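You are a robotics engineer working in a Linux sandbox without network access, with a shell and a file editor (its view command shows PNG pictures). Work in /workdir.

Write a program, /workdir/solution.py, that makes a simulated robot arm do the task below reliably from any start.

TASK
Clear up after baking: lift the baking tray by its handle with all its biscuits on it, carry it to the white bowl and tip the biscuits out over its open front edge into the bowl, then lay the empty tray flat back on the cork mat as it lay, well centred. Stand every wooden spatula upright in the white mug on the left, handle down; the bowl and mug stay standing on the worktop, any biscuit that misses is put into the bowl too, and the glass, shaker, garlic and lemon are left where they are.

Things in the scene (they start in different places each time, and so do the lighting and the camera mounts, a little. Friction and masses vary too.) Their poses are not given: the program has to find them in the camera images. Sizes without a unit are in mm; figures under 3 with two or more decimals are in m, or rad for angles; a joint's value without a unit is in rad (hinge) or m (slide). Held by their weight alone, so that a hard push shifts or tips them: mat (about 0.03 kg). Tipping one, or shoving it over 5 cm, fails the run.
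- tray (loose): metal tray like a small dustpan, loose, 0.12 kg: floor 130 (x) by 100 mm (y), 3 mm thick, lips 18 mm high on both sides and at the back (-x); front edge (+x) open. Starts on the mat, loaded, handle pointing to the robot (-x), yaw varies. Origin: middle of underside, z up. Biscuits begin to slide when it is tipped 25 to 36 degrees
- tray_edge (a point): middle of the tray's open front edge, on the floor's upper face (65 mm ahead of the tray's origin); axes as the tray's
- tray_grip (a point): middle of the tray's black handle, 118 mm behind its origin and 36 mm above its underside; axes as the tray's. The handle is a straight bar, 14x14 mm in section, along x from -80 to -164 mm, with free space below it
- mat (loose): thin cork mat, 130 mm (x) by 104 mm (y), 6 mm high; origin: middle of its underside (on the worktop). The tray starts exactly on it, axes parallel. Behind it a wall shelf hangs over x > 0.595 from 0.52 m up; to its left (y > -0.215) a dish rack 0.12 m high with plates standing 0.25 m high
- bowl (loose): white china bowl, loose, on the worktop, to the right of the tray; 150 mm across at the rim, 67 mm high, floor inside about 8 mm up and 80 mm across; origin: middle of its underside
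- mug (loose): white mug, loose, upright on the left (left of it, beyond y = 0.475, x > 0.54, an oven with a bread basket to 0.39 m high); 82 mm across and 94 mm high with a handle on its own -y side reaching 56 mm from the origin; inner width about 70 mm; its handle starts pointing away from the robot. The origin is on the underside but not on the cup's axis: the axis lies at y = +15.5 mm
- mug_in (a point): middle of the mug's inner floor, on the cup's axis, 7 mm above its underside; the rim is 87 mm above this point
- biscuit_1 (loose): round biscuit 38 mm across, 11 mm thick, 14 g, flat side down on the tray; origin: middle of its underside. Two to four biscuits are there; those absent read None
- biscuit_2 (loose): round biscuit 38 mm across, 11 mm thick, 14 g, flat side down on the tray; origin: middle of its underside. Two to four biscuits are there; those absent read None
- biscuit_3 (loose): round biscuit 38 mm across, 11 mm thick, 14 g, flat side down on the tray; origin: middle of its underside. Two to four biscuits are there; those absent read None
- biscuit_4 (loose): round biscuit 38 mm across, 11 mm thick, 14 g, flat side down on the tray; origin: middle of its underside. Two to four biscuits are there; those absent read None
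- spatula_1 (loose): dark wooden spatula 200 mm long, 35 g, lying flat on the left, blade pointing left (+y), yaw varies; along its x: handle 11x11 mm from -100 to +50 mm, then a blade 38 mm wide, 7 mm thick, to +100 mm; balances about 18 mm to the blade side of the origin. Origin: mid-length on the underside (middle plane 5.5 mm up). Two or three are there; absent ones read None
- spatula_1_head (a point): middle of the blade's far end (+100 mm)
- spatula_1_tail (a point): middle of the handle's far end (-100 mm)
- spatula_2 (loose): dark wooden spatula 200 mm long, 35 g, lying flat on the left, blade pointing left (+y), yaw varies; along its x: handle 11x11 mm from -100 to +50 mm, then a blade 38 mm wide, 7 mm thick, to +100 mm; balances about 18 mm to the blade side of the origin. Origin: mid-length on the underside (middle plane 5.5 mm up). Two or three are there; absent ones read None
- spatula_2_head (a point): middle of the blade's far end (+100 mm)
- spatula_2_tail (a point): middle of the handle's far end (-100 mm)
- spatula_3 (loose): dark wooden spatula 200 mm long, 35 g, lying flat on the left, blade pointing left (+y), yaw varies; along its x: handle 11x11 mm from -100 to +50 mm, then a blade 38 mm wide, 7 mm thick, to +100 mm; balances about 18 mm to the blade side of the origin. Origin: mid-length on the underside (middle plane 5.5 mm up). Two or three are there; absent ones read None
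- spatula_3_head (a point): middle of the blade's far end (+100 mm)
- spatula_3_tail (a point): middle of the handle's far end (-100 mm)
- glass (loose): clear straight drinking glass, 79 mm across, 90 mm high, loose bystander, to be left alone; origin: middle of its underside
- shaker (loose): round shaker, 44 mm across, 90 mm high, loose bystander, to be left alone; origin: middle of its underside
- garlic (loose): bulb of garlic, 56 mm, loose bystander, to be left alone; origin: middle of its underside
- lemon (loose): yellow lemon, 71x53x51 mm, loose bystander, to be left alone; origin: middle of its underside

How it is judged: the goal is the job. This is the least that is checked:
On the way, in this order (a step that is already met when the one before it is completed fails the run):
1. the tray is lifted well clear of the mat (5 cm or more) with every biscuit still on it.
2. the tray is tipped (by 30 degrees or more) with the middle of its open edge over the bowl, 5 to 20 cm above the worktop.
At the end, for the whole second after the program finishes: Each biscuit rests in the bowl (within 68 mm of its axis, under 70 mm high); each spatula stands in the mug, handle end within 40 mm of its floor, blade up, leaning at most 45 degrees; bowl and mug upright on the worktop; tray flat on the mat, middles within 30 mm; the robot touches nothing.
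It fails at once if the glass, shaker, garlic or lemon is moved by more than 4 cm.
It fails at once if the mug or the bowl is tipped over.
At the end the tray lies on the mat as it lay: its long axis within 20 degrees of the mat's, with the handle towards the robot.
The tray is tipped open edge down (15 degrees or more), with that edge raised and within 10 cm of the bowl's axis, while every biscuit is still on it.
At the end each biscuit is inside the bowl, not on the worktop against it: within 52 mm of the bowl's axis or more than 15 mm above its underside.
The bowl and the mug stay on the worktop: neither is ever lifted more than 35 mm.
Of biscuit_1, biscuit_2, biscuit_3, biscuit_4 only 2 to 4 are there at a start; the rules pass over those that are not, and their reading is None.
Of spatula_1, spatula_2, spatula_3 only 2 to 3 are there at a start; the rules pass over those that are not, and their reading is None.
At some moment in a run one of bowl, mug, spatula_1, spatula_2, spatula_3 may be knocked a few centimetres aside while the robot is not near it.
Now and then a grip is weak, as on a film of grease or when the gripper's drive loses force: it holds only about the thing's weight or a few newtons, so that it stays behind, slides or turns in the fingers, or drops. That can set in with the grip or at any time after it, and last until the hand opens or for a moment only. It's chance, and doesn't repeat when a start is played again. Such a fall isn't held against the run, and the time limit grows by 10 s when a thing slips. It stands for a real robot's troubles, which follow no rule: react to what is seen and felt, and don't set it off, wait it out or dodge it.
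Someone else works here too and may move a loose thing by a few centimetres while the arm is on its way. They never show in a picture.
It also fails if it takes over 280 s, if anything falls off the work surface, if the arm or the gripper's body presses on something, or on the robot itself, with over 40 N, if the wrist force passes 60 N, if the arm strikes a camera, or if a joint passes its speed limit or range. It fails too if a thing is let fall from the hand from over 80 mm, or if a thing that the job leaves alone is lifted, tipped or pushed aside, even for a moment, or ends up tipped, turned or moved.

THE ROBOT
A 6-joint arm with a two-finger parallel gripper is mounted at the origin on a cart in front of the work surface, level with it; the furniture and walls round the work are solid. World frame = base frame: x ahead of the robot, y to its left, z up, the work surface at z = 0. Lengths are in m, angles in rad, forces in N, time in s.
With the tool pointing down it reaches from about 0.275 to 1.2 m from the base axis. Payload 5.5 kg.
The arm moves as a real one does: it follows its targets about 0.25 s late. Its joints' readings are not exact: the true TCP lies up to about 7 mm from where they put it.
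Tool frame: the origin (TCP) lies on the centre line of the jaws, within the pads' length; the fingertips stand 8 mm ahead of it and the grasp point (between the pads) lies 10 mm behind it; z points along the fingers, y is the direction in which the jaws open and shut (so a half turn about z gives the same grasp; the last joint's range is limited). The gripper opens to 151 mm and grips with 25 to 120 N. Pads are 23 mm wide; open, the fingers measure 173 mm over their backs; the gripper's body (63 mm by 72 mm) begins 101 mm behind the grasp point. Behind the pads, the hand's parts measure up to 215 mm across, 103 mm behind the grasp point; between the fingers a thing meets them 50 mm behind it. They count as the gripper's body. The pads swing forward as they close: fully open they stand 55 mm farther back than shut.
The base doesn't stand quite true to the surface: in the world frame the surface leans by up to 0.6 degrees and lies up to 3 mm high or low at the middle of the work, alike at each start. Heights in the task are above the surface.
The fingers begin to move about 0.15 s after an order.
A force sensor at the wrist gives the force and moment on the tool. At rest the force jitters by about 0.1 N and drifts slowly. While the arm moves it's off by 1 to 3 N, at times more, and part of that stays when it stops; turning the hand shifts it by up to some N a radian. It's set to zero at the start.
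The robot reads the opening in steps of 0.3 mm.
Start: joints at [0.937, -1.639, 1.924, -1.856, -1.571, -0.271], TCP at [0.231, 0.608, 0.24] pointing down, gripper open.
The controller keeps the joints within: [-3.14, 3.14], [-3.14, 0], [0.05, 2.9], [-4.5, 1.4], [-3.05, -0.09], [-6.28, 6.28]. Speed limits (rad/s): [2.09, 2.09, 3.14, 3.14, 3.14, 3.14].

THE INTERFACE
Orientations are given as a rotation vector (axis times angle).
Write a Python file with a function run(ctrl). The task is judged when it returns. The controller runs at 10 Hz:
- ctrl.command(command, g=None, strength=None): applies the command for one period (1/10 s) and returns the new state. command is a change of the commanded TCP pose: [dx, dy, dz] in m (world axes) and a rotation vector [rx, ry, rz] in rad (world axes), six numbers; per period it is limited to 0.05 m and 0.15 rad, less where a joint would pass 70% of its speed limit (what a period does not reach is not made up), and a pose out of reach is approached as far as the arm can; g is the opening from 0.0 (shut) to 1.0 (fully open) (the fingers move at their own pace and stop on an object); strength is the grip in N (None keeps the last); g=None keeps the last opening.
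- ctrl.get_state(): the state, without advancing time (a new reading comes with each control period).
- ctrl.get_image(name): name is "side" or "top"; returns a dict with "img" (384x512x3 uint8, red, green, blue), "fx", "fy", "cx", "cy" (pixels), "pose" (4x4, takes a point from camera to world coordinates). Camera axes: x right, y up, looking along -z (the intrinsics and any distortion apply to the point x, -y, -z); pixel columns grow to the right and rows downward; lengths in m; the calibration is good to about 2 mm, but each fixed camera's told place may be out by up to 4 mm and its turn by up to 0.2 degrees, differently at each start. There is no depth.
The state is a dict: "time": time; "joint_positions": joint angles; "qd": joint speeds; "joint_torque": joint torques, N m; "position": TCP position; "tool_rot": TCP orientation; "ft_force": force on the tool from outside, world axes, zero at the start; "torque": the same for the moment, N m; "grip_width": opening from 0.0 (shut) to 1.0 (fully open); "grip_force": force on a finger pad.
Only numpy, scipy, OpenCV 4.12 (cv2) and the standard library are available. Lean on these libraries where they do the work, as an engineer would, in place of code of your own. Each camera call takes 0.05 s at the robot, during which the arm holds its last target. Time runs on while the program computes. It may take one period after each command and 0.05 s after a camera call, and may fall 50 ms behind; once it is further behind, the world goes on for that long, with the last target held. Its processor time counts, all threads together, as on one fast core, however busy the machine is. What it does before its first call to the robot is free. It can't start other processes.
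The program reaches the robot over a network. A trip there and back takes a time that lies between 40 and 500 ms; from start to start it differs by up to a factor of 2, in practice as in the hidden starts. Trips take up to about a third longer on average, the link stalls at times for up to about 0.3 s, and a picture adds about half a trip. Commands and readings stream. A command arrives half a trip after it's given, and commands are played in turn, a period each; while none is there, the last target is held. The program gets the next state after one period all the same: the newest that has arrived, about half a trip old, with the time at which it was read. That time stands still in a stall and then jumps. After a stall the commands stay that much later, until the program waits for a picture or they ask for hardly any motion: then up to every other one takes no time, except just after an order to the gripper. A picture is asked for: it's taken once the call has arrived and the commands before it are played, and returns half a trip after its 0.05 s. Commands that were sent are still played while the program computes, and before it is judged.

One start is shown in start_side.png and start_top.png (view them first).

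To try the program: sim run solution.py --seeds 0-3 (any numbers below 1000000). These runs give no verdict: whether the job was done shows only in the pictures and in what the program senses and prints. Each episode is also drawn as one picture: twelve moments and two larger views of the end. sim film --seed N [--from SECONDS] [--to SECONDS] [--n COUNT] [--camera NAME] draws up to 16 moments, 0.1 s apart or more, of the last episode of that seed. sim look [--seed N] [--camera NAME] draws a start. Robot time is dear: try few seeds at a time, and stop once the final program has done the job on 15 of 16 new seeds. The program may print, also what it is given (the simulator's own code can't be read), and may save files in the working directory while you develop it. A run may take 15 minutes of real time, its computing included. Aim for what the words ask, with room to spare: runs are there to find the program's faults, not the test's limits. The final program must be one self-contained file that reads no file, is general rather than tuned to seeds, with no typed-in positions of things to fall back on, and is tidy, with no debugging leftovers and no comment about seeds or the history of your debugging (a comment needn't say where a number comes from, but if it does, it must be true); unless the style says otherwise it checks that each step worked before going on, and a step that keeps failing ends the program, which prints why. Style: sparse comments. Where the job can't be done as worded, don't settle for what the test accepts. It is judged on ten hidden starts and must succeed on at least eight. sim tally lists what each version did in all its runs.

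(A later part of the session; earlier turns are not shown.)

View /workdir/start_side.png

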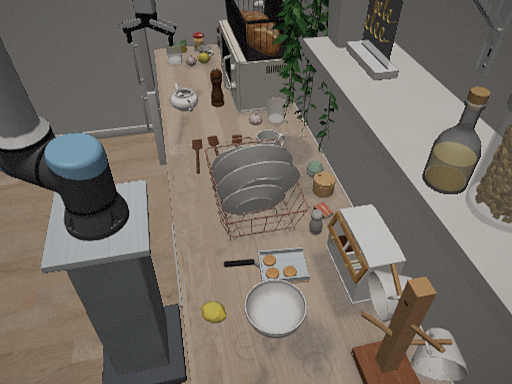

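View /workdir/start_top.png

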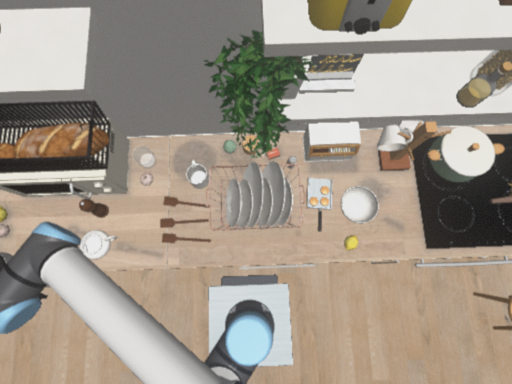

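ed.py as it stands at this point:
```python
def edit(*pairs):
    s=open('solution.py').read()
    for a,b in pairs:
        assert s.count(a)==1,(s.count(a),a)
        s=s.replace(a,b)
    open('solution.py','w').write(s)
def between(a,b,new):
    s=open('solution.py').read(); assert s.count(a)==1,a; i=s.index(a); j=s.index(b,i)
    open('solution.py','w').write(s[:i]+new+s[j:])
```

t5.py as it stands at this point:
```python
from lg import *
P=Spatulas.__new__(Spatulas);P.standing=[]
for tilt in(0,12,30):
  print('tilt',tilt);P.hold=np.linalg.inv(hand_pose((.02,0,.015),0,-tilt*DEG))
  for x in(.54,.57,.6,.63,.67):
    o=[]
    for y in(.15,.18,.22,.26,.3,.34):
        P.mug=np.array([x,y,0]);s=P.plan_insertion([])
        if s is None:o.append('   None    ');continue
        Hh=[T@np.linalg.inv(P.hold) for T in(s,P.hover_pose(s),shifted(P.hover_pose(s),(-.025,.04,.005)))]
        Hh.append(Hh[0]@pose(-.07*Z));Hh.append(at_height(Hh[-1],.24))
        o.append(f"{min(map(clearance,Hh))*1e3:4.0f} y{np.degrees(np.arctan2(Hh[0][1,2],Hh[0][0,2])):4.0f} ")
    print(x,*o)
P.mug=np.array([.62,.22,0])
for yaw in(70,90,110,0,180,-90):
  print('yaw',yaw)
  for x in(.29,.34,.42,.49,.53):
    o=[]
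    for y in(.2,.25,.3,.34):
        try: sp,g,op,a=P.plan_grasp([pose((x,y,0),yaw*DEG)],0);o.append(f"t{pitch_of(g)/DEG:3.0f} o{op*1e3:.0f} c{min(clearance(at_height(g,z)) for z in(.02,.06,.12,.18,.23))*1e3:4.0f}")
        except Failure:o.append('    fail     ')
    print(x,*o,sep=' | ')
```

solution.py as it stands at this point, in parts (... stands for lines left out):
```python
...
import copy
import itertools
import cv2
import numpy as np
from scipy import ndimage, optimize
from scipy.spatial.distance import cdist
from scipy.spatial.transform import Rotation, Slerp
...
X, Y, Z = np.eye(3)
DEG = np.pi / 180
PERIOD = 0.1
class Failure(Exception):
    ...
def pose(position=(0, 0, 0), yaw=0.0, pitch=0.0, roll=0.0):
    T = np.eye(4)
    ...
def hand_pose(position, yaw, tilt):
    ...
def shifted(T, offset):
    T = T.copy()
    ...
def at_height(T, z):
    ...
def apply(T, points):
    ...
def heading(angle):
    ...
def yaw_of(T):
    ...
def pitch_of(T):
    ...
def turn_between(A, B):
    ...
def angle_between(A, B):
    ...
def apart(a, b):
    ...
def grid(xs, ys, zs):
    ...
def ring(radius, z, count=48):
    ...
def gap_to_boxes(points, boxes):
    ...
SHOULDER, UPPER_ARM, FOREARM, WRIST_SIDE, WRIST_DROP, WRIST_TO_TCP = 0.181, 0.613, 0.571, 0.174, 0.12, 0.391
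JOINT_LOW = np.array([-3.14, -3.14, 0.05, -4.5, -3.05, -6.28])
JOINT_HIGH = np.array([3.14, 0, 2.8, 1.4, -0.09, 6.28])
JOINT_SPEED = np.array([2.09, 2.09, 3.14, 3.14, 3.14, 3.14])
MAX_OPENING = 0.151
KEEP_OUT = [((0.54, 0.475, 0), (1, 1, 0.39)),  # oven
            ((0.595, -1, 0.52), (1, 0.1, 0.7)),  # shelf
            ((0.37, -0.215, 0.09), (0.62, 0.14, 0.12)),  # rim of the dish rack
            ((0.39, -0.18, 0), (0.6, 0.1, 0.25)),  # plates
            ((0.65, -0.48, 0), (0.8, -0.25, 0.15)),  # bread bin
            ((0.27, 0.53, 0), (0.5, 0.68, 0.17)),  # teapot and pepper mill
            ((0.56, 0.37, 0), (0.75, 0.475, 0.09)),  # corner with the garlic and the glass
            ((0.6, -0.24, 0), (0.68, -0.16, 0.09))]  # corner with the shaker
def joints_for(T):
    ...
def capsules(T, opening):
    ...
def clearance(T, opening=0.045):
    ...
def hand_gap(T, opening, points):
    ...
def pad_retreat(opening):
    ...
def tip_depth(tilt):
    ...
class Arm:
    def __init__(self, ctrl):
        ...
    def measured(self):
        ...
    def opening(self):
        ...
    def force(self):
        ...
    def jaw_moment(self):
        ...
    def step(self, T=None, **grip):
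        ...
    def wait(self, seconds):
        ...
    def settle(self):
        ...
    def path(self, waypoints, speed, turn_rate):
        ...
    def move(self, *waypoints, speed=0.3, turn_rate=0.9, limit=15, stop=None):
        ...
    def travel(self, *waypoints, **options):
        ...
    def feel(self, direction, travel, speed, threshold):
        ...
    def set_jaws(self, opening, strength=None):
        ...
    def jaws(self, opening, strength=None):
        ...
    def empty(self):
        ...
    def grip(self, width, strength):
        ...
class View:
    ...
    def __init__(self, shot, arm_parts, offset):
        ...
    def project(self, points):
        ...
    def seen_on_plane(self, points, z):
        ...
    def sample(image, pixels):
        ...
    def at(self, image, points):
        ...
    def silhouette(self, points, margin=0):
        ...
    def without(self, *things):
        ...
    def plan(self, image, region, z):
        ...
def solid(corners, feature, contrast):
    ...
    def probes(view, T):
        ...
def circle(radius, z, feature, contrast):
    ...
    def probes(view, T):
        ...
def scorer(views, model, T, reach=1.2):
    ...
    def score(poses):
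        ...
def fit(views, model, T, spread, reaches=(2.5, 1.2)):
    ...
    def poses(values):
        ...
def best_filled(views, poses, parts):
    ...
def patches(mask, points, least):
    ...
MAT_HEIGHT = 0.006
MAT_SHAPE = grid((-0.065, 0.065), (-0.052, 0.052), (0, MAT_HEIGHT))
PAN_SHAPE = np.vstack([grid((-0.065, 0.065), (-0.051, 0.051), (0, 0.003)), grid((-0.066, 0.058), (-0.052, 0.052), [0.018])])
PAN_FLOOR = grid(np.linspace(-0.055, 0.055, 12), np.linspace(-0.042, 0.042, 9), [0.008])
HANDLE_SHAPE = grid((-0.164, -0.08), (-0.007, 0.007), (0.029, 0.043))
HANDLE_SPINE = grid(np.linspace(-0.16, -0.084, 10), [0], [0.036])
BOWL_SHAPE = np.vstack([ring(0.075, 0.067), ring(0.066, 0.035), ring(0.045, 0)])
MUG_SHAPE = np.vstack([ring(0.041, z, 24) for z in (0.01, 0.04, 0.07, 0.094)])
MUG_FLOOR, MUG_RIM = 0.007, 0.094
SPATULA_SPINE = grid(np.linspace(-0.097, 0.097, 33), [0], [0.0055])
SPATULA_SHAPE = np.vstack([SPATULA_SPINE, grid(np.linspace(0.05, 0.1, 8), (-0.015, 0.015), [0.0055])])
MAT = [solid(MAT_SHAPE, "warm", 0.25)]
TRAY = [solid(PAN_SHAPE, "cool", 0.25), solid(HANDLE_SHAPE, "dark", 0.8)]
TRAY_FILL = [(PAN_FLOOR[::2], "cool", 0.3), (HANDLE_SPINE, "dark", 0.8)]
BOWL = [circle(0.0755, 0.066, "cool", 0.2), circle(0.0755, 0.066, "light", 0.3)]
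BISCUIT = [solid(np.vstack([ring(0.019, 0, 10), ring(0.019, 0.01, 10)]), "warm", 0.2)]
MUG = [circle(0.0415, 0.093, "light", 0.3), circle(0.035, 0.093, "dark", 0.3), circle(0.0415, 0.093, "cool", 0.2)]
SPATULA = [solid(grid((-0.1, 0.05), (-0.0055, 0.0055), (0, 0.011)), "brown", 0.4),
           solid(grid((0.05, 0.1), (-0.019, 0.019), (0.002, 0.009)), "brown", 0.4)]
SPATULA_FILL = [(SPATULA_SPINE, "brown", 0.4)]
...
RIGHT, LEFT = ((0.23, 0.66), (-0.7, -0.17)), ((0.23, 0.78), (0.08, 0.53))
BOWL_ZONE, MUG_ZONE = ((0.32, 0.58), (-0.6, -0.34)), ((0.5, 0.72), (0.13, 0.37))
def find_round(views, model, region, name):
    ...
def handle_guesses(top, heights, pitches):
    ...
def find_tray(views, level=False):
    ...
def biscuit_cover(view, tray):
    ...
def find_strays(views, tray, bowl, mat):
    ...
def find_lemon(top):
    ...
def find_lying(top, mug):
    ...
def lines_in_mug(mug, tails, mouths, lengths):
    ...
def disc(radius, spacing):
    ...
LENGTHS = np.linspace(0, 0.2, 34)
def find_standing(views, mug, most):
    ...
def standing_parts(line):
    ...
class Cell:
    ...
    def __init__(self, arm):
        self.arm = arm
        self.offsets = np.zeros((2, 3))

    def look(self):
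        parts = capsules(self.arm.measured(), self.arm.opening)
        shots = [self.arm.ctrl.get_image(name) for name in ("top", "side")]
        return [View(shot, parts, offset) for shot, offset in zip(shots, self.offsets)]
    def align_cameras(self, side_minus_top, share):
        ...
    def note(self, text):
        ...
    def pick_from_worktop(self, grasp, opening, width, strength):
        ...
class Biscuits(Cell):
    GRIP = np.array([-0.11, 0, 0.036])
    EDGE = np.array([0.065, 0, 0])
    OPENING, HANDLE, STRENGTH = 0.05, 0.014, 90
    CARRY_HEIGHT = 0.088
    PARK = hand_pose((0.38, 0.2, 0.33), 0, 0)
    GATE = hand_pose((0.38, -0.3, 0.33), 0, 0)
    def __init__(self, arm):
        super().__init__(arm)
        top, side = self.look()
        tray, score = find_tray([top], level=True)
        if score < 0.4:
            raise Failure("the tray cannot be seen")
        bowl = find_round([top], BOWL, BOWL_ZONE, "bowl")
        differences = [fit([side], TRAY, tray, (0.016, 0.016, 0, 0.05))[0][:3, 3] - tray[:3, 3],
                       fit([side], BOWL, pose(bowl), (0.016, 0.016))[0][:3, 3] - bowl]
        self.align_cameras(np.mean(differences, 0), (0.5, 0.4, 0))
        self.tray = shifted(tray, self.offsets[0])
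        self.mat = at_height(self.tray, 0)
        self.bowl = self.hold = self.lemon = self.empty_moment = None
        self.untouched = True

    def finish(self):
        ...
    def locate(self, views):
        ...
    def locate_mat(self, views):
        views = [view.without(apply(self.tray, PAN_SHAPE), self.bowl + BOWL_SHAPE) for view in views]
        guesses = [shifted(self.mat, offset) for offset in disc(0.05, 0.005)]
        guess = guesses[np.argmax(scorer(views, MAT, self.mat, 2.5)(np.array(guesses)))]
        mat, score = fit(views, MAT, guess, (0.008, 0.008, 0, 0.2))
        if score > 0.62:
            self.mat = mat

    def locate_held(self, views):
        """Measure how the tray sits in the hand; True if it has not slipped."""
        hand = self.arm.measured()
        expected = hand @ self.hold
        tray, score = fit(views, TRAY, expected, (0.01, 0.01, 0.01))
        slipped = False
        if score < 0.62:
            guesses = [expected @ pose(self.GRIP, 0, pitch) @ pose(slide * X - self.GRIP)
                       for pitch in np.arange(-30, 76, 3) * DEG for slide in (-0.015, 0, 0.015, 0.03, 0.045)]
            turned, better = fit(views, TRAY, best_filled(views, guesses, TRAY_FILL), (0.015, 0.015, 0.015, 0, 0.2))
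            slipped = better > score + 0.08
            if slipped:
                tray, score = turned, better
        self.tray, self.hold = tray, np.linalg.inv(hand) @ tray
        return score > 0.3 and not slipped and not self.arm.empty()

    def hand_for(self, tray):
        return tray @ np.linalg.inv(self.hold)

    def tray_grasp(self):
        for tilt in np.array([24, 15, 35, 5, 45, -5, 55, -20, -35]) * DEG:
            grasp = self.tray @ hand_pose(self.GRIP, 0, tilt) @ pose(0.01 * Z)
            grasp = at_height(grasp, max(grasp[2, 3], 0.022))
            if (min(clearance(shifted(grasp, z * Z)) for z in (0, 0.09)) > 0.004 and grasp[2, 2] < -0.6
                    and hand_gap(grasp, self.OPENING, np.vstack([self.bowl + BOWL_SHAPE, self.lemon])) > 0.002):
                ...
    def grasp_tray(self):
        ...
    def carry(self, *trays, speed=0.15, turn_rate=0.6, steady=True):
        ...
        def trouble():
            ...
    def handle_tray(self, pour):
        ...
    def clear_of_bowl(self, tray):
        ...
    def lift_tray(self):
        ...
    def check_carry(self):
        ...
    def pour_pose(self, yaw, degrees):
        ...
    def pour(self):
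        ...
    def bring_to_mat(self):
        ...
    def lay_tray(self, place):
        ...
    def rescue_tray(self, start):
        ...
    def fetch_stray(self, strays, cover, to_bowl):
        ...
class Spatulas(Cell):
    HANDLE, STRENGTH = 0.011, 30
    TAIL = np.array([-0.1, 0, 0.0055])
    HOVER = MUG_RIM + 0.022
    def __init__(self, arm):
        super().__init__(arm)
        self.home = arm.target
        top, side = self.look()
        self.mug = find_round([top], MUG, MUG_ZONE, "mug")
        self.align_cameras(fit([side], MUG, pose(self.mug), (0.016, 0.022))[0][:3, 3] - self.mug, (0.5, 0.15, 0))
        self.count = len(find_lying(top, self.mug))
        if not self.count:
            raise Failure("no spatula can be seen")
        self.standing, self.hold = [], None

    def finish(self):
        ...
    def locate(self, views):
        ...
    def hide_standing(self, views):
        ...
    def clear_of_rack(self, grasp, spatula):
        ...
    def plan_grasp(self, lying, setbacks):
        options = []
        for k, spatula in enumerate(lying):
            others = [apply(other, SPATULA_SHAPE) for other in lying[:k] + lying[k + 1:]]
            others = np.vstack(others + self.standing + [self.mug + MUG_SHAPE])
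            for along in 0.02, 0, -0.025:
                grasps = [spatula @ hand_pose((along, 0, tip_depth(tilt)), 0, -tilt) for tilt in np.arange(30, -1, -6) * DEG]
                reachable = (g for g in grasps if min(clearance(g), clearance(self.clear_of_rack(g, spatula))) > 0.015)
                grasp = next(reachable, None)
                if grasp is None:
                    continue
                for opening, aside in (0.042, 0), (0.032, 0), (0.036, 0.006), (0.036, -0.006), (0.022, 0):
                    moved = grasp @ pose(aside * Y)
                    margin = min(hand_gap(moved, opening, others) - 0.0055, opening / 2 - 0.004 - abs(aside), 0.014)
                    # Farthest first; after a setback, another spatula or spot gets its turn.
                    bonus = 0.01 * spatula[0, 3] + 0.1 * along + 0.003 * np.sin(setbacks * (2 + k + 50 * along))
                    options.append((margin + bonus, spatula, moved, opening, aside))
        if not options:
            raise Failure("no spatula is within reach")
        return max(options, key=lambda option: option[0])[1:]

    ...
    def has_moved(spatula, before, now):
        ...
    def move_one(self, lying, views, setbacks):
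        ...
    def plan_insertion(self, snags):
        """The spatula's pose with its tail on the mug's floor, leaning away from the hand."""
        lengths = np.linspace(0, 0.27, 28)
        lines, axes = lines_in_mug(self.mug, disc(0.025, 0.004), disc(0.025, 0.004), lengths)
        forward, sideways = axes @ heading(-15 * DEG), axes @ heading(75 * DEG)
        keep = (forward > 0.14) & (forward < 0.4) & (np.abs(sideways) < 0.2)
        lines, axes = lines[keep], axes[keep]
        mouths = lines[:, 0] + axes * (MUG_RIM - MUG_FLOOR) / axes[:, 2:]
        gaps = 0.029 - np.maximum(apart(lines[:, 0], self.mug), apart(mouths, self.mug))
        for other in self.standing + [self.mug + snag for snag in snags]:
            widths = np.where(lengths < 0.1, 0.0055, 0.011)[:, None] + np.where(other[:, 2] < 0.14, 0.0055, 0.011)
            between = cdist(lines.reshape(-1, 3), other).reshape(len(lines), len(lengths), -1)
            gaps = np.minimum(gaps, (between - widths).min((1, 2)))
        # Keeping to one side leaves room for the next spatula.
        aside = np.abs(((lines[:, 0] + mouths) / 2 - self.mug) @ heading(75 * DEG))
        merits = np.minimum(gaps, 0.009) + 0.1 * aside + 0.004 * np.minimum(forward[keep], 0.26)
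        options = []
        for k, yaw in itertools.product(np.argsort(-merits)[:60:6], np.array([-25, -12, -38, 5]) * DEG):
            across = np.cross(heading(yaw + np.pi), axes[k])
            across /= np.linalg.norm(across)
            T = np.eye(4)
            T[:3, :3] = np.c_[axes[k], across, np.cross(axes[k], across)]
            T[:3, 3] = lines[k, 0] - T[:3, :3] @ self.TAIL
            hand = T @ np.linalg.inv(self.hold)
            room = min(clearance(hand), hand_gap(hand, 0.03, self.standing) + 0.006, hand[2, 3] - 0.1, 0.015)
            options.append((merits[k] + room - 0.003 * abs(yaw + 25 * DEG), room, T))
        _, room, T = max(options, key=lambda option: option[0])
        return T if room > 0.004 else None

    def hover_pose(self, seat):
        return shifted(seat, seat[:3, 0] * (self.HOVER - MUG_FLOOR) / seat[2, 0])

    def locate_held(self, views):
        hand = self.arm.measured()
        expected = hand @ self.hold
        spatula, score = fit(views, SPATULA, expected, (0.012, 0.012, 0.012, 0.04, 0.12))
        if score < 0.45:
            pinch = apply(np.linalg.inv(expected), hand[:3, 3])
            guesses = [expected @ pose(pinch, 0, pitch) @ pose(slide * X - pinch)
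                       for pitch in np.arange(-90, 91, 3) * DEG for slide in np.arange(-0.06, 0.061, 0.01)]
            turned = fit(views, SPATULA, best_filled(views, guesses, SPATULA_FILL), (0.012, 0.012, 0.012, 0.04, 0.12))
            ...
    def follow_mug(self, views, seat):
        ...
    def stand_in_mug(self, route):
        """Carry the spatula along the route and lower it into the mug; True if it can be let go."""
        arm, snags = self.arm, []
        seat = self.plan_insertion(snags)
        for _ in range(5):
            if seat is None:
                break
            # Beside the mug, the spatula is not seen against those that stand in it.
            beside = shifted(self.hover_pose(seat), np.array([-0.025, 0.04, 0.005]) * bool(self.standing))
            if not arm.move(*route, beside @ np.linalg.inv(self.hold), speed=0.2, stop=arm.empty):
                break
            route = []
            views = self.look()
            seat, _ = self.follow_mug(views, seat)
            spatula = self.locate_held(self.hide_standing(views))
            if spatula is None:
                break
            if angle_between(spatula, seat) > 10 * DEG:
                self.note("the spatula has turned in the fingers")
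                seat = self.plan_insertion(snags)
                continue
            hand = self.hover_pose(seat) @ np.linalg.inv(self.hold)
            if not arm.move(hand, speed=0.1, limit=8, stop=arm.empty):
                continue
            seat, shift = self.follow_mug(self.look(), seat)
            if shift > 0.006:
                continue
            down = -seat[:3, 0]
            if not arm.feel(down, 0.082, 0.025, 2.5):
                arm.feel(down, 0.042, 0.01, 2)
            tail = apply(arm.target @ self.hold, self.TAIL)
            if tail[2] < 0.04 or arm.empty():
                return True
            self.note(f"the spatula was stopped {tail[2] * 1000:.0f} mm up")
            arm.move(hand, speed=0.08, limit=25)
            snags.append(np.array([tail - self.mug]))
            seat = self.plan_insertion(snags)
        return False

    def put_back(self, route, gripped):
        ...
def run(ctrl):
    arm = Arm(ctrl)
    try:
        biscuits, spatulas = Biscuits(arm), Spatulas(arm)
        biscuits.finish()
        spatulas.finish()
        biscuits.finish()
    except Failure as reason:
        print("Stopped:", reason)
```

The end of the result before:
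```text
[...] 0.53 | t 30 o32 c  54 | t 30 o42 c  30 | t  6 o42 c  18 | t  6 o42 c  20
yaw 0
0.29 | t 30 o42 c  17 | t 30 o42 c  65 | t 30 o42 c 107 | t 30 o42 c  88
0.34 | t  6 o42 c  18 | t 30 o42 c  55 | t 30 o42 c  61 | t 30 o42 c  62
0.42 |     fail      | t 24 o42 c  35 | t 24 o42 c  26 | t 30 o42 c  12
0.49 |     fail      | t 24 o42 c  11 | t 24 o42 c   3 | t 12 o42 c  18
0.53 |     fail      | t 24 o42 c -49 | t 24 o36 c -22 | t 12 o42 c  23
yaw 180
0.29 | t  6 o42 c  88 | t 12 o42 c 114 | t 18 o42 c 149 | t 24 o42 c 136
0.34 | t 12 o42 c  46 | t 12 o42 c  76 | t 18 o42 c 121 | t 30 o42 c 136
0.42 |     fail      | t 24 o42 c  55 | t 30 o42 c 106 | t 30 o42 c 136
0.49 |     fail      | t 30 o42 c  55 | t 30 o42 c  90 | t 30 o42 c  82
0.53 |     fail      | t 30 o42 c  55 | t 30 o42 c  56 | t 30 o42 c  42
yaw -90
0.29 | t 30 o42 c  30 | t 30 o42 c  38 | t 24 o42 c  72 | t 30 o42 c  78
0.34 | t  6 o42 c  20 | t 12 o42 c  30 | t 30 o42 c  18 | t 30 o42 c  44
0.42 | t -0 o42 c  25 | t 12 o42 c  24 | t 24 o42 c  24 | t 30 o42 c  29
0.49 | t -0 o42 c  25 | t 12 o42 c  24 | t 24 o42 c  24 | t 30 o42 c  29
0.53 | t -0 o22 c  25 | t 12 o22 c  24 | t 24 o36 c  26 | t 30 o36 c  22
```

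```bash
cd /workdir; python3 - <<'E'
from ed import *
edit(("""            room = min(clearance(hand), hand_gap(hand, 0.03, self.standing) + 0.006, hand[2, 3] - 0.1, 0.015)
""","""            poses = hand, self.hand_for(self.hover_pose(T)), self.hand_for(self.viewing_pose(T))
            room = min(*map(clearance, poses), hand_gap(hand, 0.03, self.standing) + 0.008, hand[2, 3] - 0.09, 0.02)
"""),
("            hand = T @ np.linalg.inv(self.hold)\n","            hand = self.hand_for(T)\n"),
("return T if room > 0.004 else None","return T if room > 0.002 else None"),
("""            # Beside the mug, the spatula is not seen against those that stand in it.
            beside = shifted(self.hover_pose(seat), np.array([-0.025, 0.04, 0.005]) * bool(self.standing))
            if not arm.move(*route, beside @ np.linalg.inv(self.hold), speed""","""            if not arm.move(*route, self.hand_for(self.viewing_pose(seat)), speed"""),
("hand = self.hover_pose(seat) @ np.linalg.inv(self.hold)","hand = self.hand_for(self.hover_pose(seat))"),
("""    def locate_held(self, views):
        hand = self.arm.measured()
        expected = hand @ self.hold
        spatula""","""    def viewing_pose(self, seat):
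        \"\"\"Beside the mug, where the spatula is not seen against those that stand in it.\"\"\"
        return shifted(self.hover_pose(seat), np.array([-0.025, 0.04, 0.005]) * bool(self.standing))

    def locate_held(self, views):
        hand = self.arm.measured()
        expected = hand @ self.hold
        spatula"""),
("""    def hand_for(self, tray):
        return tray @ np.linalg.inv(self.hold)

""",""),
("""        self.offsets = np.zeros((2, 3))
""","""        self.offsets = np.zeros((2, 3))
        self.hold = None  # pose of the held thing in the tool frame

    def hand_for(self, thing):
        return thing @ np.linalg.inv(self.hold)
"""),
("self.bowl = self.hold = self.lemon","self.bowl = self.lemon"),
("self.standing, self.hold = [], None","self.standing = []"),
("""                reachable = (g for g in grasps if min(clearance(g), clearance(self.clear_of_rack(g, spatula))) > 0.015)
                grasp = next(reachable, None)
""","""                grasp = next((g for g in grasps if all(clearance(T) > 0.012 for T in (
                    g, at_height(g, 0.12), at_height(g, 0.23), self.clear_of_rack(g, spatula)))), None)
"""))
E
python3 t5.py | head -18
cat > inj.py <<'E'


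_run2 = run
class _Inj:
    """Test rig: eases the jaws to imitate a weak grip (mode weak) or lets go (mode drop) once."""
    def __init__(s, c, cond, mode): s.c=c; s.cond=cond; s.mode=mode; s.phase=0; s.st=c.get_state(); s.g=1; s.n=0
    def get_state(s): return s.c.get_state()
    def get_image(s, n): return s.c.get_image(n)
    def command(s, d, g=None, strength=None):
        if g is not None: s.g=g
        st=s.st
        if s.phase==0 and s.g==0 and st['grip_force']>20 and s.cond(st):
            s.phase=1; s.w=st['grip_width']; s.f=st['grip_force']; print('INJECT',s.mode,round(st['time'],1),st['position'].round(3))
        if s.phase==1:
            if s.g>0: s.phase=2
            elif s.mode=='drop':
                s.n+=1; g=s.w+.05 if s.n<6 else 0
            else:
                s.n+=1
                if st['grip_force']>WEAK and s.n%3==1: s.w+=(.0003 if st['grip_force']>25 else .00008)/.151
                g=s.w
        s.st=s.c.command(d,g=g,strength=strength)
        if s.phase==1 and s.n%5==0 and s.n<40: print('   w',round(s.st['grip_width']*151,2),round(s.st['grip_force'],1))
        return s.st
WEAK=4
def run(ctrl):
    _run2(_Inj(ctrl,COND,MODE))
E
mk(){ # name, part, mode, cond
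 python3 - "$@" <<'E'
import sys
n,part,mode,cond=sys.argv[1:]
s=open('solution.py').read()
if part=='tray': s=s.replace("        spatulas.finish()\n        biscuits.finish()\n","")
else: s=s.replace("        biscuits.finish()\n","").replace("self.count = len(find_lying(top, self.mug))","self.count = len(find_lying(top, self.mug))")
open(n,'w').write(s+open('rec.py').read()+open('inj.py').read()+f"MODE='{mode}'\nCOND=lambda st:{cond}\n")
E
}
declare -f mk > mk.sh
mk ta.py tray weak "st['position'][2]>.045"; mk tb.py tray weak "st['position'][2]>.11"; mk tc.py tray weak "st['position'][2]>.135"; mk sa.py spat weak "st['position'][2]>.1"
(sim run ta.py --seeds 4 > oa 2>&1 & sim run tb.py --seeds 5 > ob 2>&1 & sim run tc.py --seeds 6 >oc 2>&1 & sim run sa.py --seeds 8 > od 2>&1; wait); cat oa ob oc od
```

```text
tilt 0
0.54    5 y -40    27 y -27    66 y -27    45 y -27    26 y -27    31 y -25 
0.57    5 y -40    27 y -27    66 y -27    39 y -27    24 y -26    25 y -25 
0.6    5 y -40    27 y -27    63 y -27    39 y -27    25 y -27    25 y -26 
0.63    6 y -40    23 y -27    58 y -27    37 y -27    20 y -27    12 y -26 
0.67   19 y -40    22 y -25    50 y -27    24 y -27    28 y -25    -6 y -26 
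tilt 12
0.54    6 y -42    27 y -28    66 y -28    50 y -28    30 y -28     6 y -28 
0.57    6 y -42    27 y -28    66 y -28    45 y -28    30 y -28    -1 y -28 
0.6    6 y -42    27 y -28    66 y -28    45 y -28    18 y -28     6 y -25 
0.63    6 y -42    28 y -28    67 y -28    40 y -28     4 y -28    22 y -25 
0.67   24 y -42    36 y -28    56 y -28    20 y -28     9 y -25     5 y -25 
tilt 30
0.54    6 y -47    27 y -31    66 y -31    57 y -31    31 y -31     7 y -31 
0.57    6 y -47    27 y -31    66 y -31    55 y -31    27 y -31    14 y -26 
0.6    6 y -47    27 y -31    66 y -31    45 y -31    11 y -31     6 y -26 
0.63    7 y -47    28 y -31    67 y -31    30 y -31    -4 y -31    21 y -26 
0.67   28 y -31    43 y -31    55 y -31    18 y -31     8 y -26     4 y -26 
seed 4: stopped at 89.37 s: the force at the wrist passed 60 N (89.37 s, 1.42 s of it while the program computed)
  peaks (forces smoothed over 0.04 s; joint_speed as a share of its limit): {'wrist_N': 60.2, 'joint_speed': 0.39}
  printed:
    INJECT weak 13.1 [ 0.419 -0.293  0.047]
       w 10.9 76.0
       w 11.45 64.3
       w 11.73 54.1
       w 12.29 40.1
       w 12.57 33.8
       w 13.13 24.9
       w 13.13 19.4
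     19.8 s: the tray has slipped
     45.6 s: fetching a stray biscuit
     70.6 s: fetching a stray biscuit
     75.3 s: the fingers did not find the worktop where it should be
     84.9 s: fetching a stray biscuit
    data/run_1799221722643.pkl
seed 4 drawn, picture: /workdir/pics/film_42_4.png
1 run
seed 5: ran (76.88 s, 1.87 s of it while the program computed)
  peaks (forces smoothed over 0.04 s; joint_speed as a share of its limit): {'wrist_N': 17.34, 'joint_speed': 0.39}; upsets: ['spatula_3 knocked at 50.3 s']
  printed:
    INJECT weak 15.6 [ 0.41  -0.293  0.11 ]
       w 11.17 70.2
       w 11.45 64.3
       w 11.73 54.1
       w 12.01 46.2
       w 12.57 33.8
       w 13.13 21.2
       w 13.13 19.4
     25.8 s: tray tipped
     25.8 s: the tray has slipped
     74.9 s: biscuits in the bowl, tray on the mat (1 mm off centre)
    data/run_1799221738807.pkl
seed 5 drawn, picture: /workdir/pics/film_43_5.png
1 run
seed 6: ran (57.13 s, 1.73 s of it while the program computed)
  peaks (forces smoothed over 0.04 s; joint_speed as a share of its limit): {'wrist_N': 8.54, 'joint_speed': 0.39}; upsets: ['bowl knocked at 17.7 s']
  printed:
    INJECT weak 21.8 [ 0.298 -0.269  0.14 ]
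       w 11.17 70.8
       w 11.73 58.9
       w 12.01 46.8
       w 12.29 40.5
       w 12.85 28.1
       w 13.13 20.0
       w 13.41 18.3
     27.1 s: tray tipped
     29.9 s: the tray has slipped
    Stopped: the tray's handle is out of reach
    data/run_1799221667189.pkl
seed 6 drawn, picture: /workdir/pics/film_45_6.png
1 run
seed 8: ran (69.23 s, 1.81 s of it while the program computed)
  peaks (forces smoothed over 0.04 s; joint_speed as a share of its limit): {'wrist_N': 15.9, 'joint_speed': 0.24}; upsets: ['spatula_3 knocked at 14.9 s']
  printed:
    INJECT weak 14.5 [0.412 0.293 0.102]
       w 7.82 25.8
       w 8.38 21.0
       w 8.38 20.4
       w 8.66 19.2
       w 8.66 18.0
       w 8.66 17.4
       w 8.94 16.2
     67.2 s: 2 spatulas stand in the mug
    data/run_1799221685495.pkl
seed 8 drawn, picture: /workdir/pics/film_44_8.png
1 run
```

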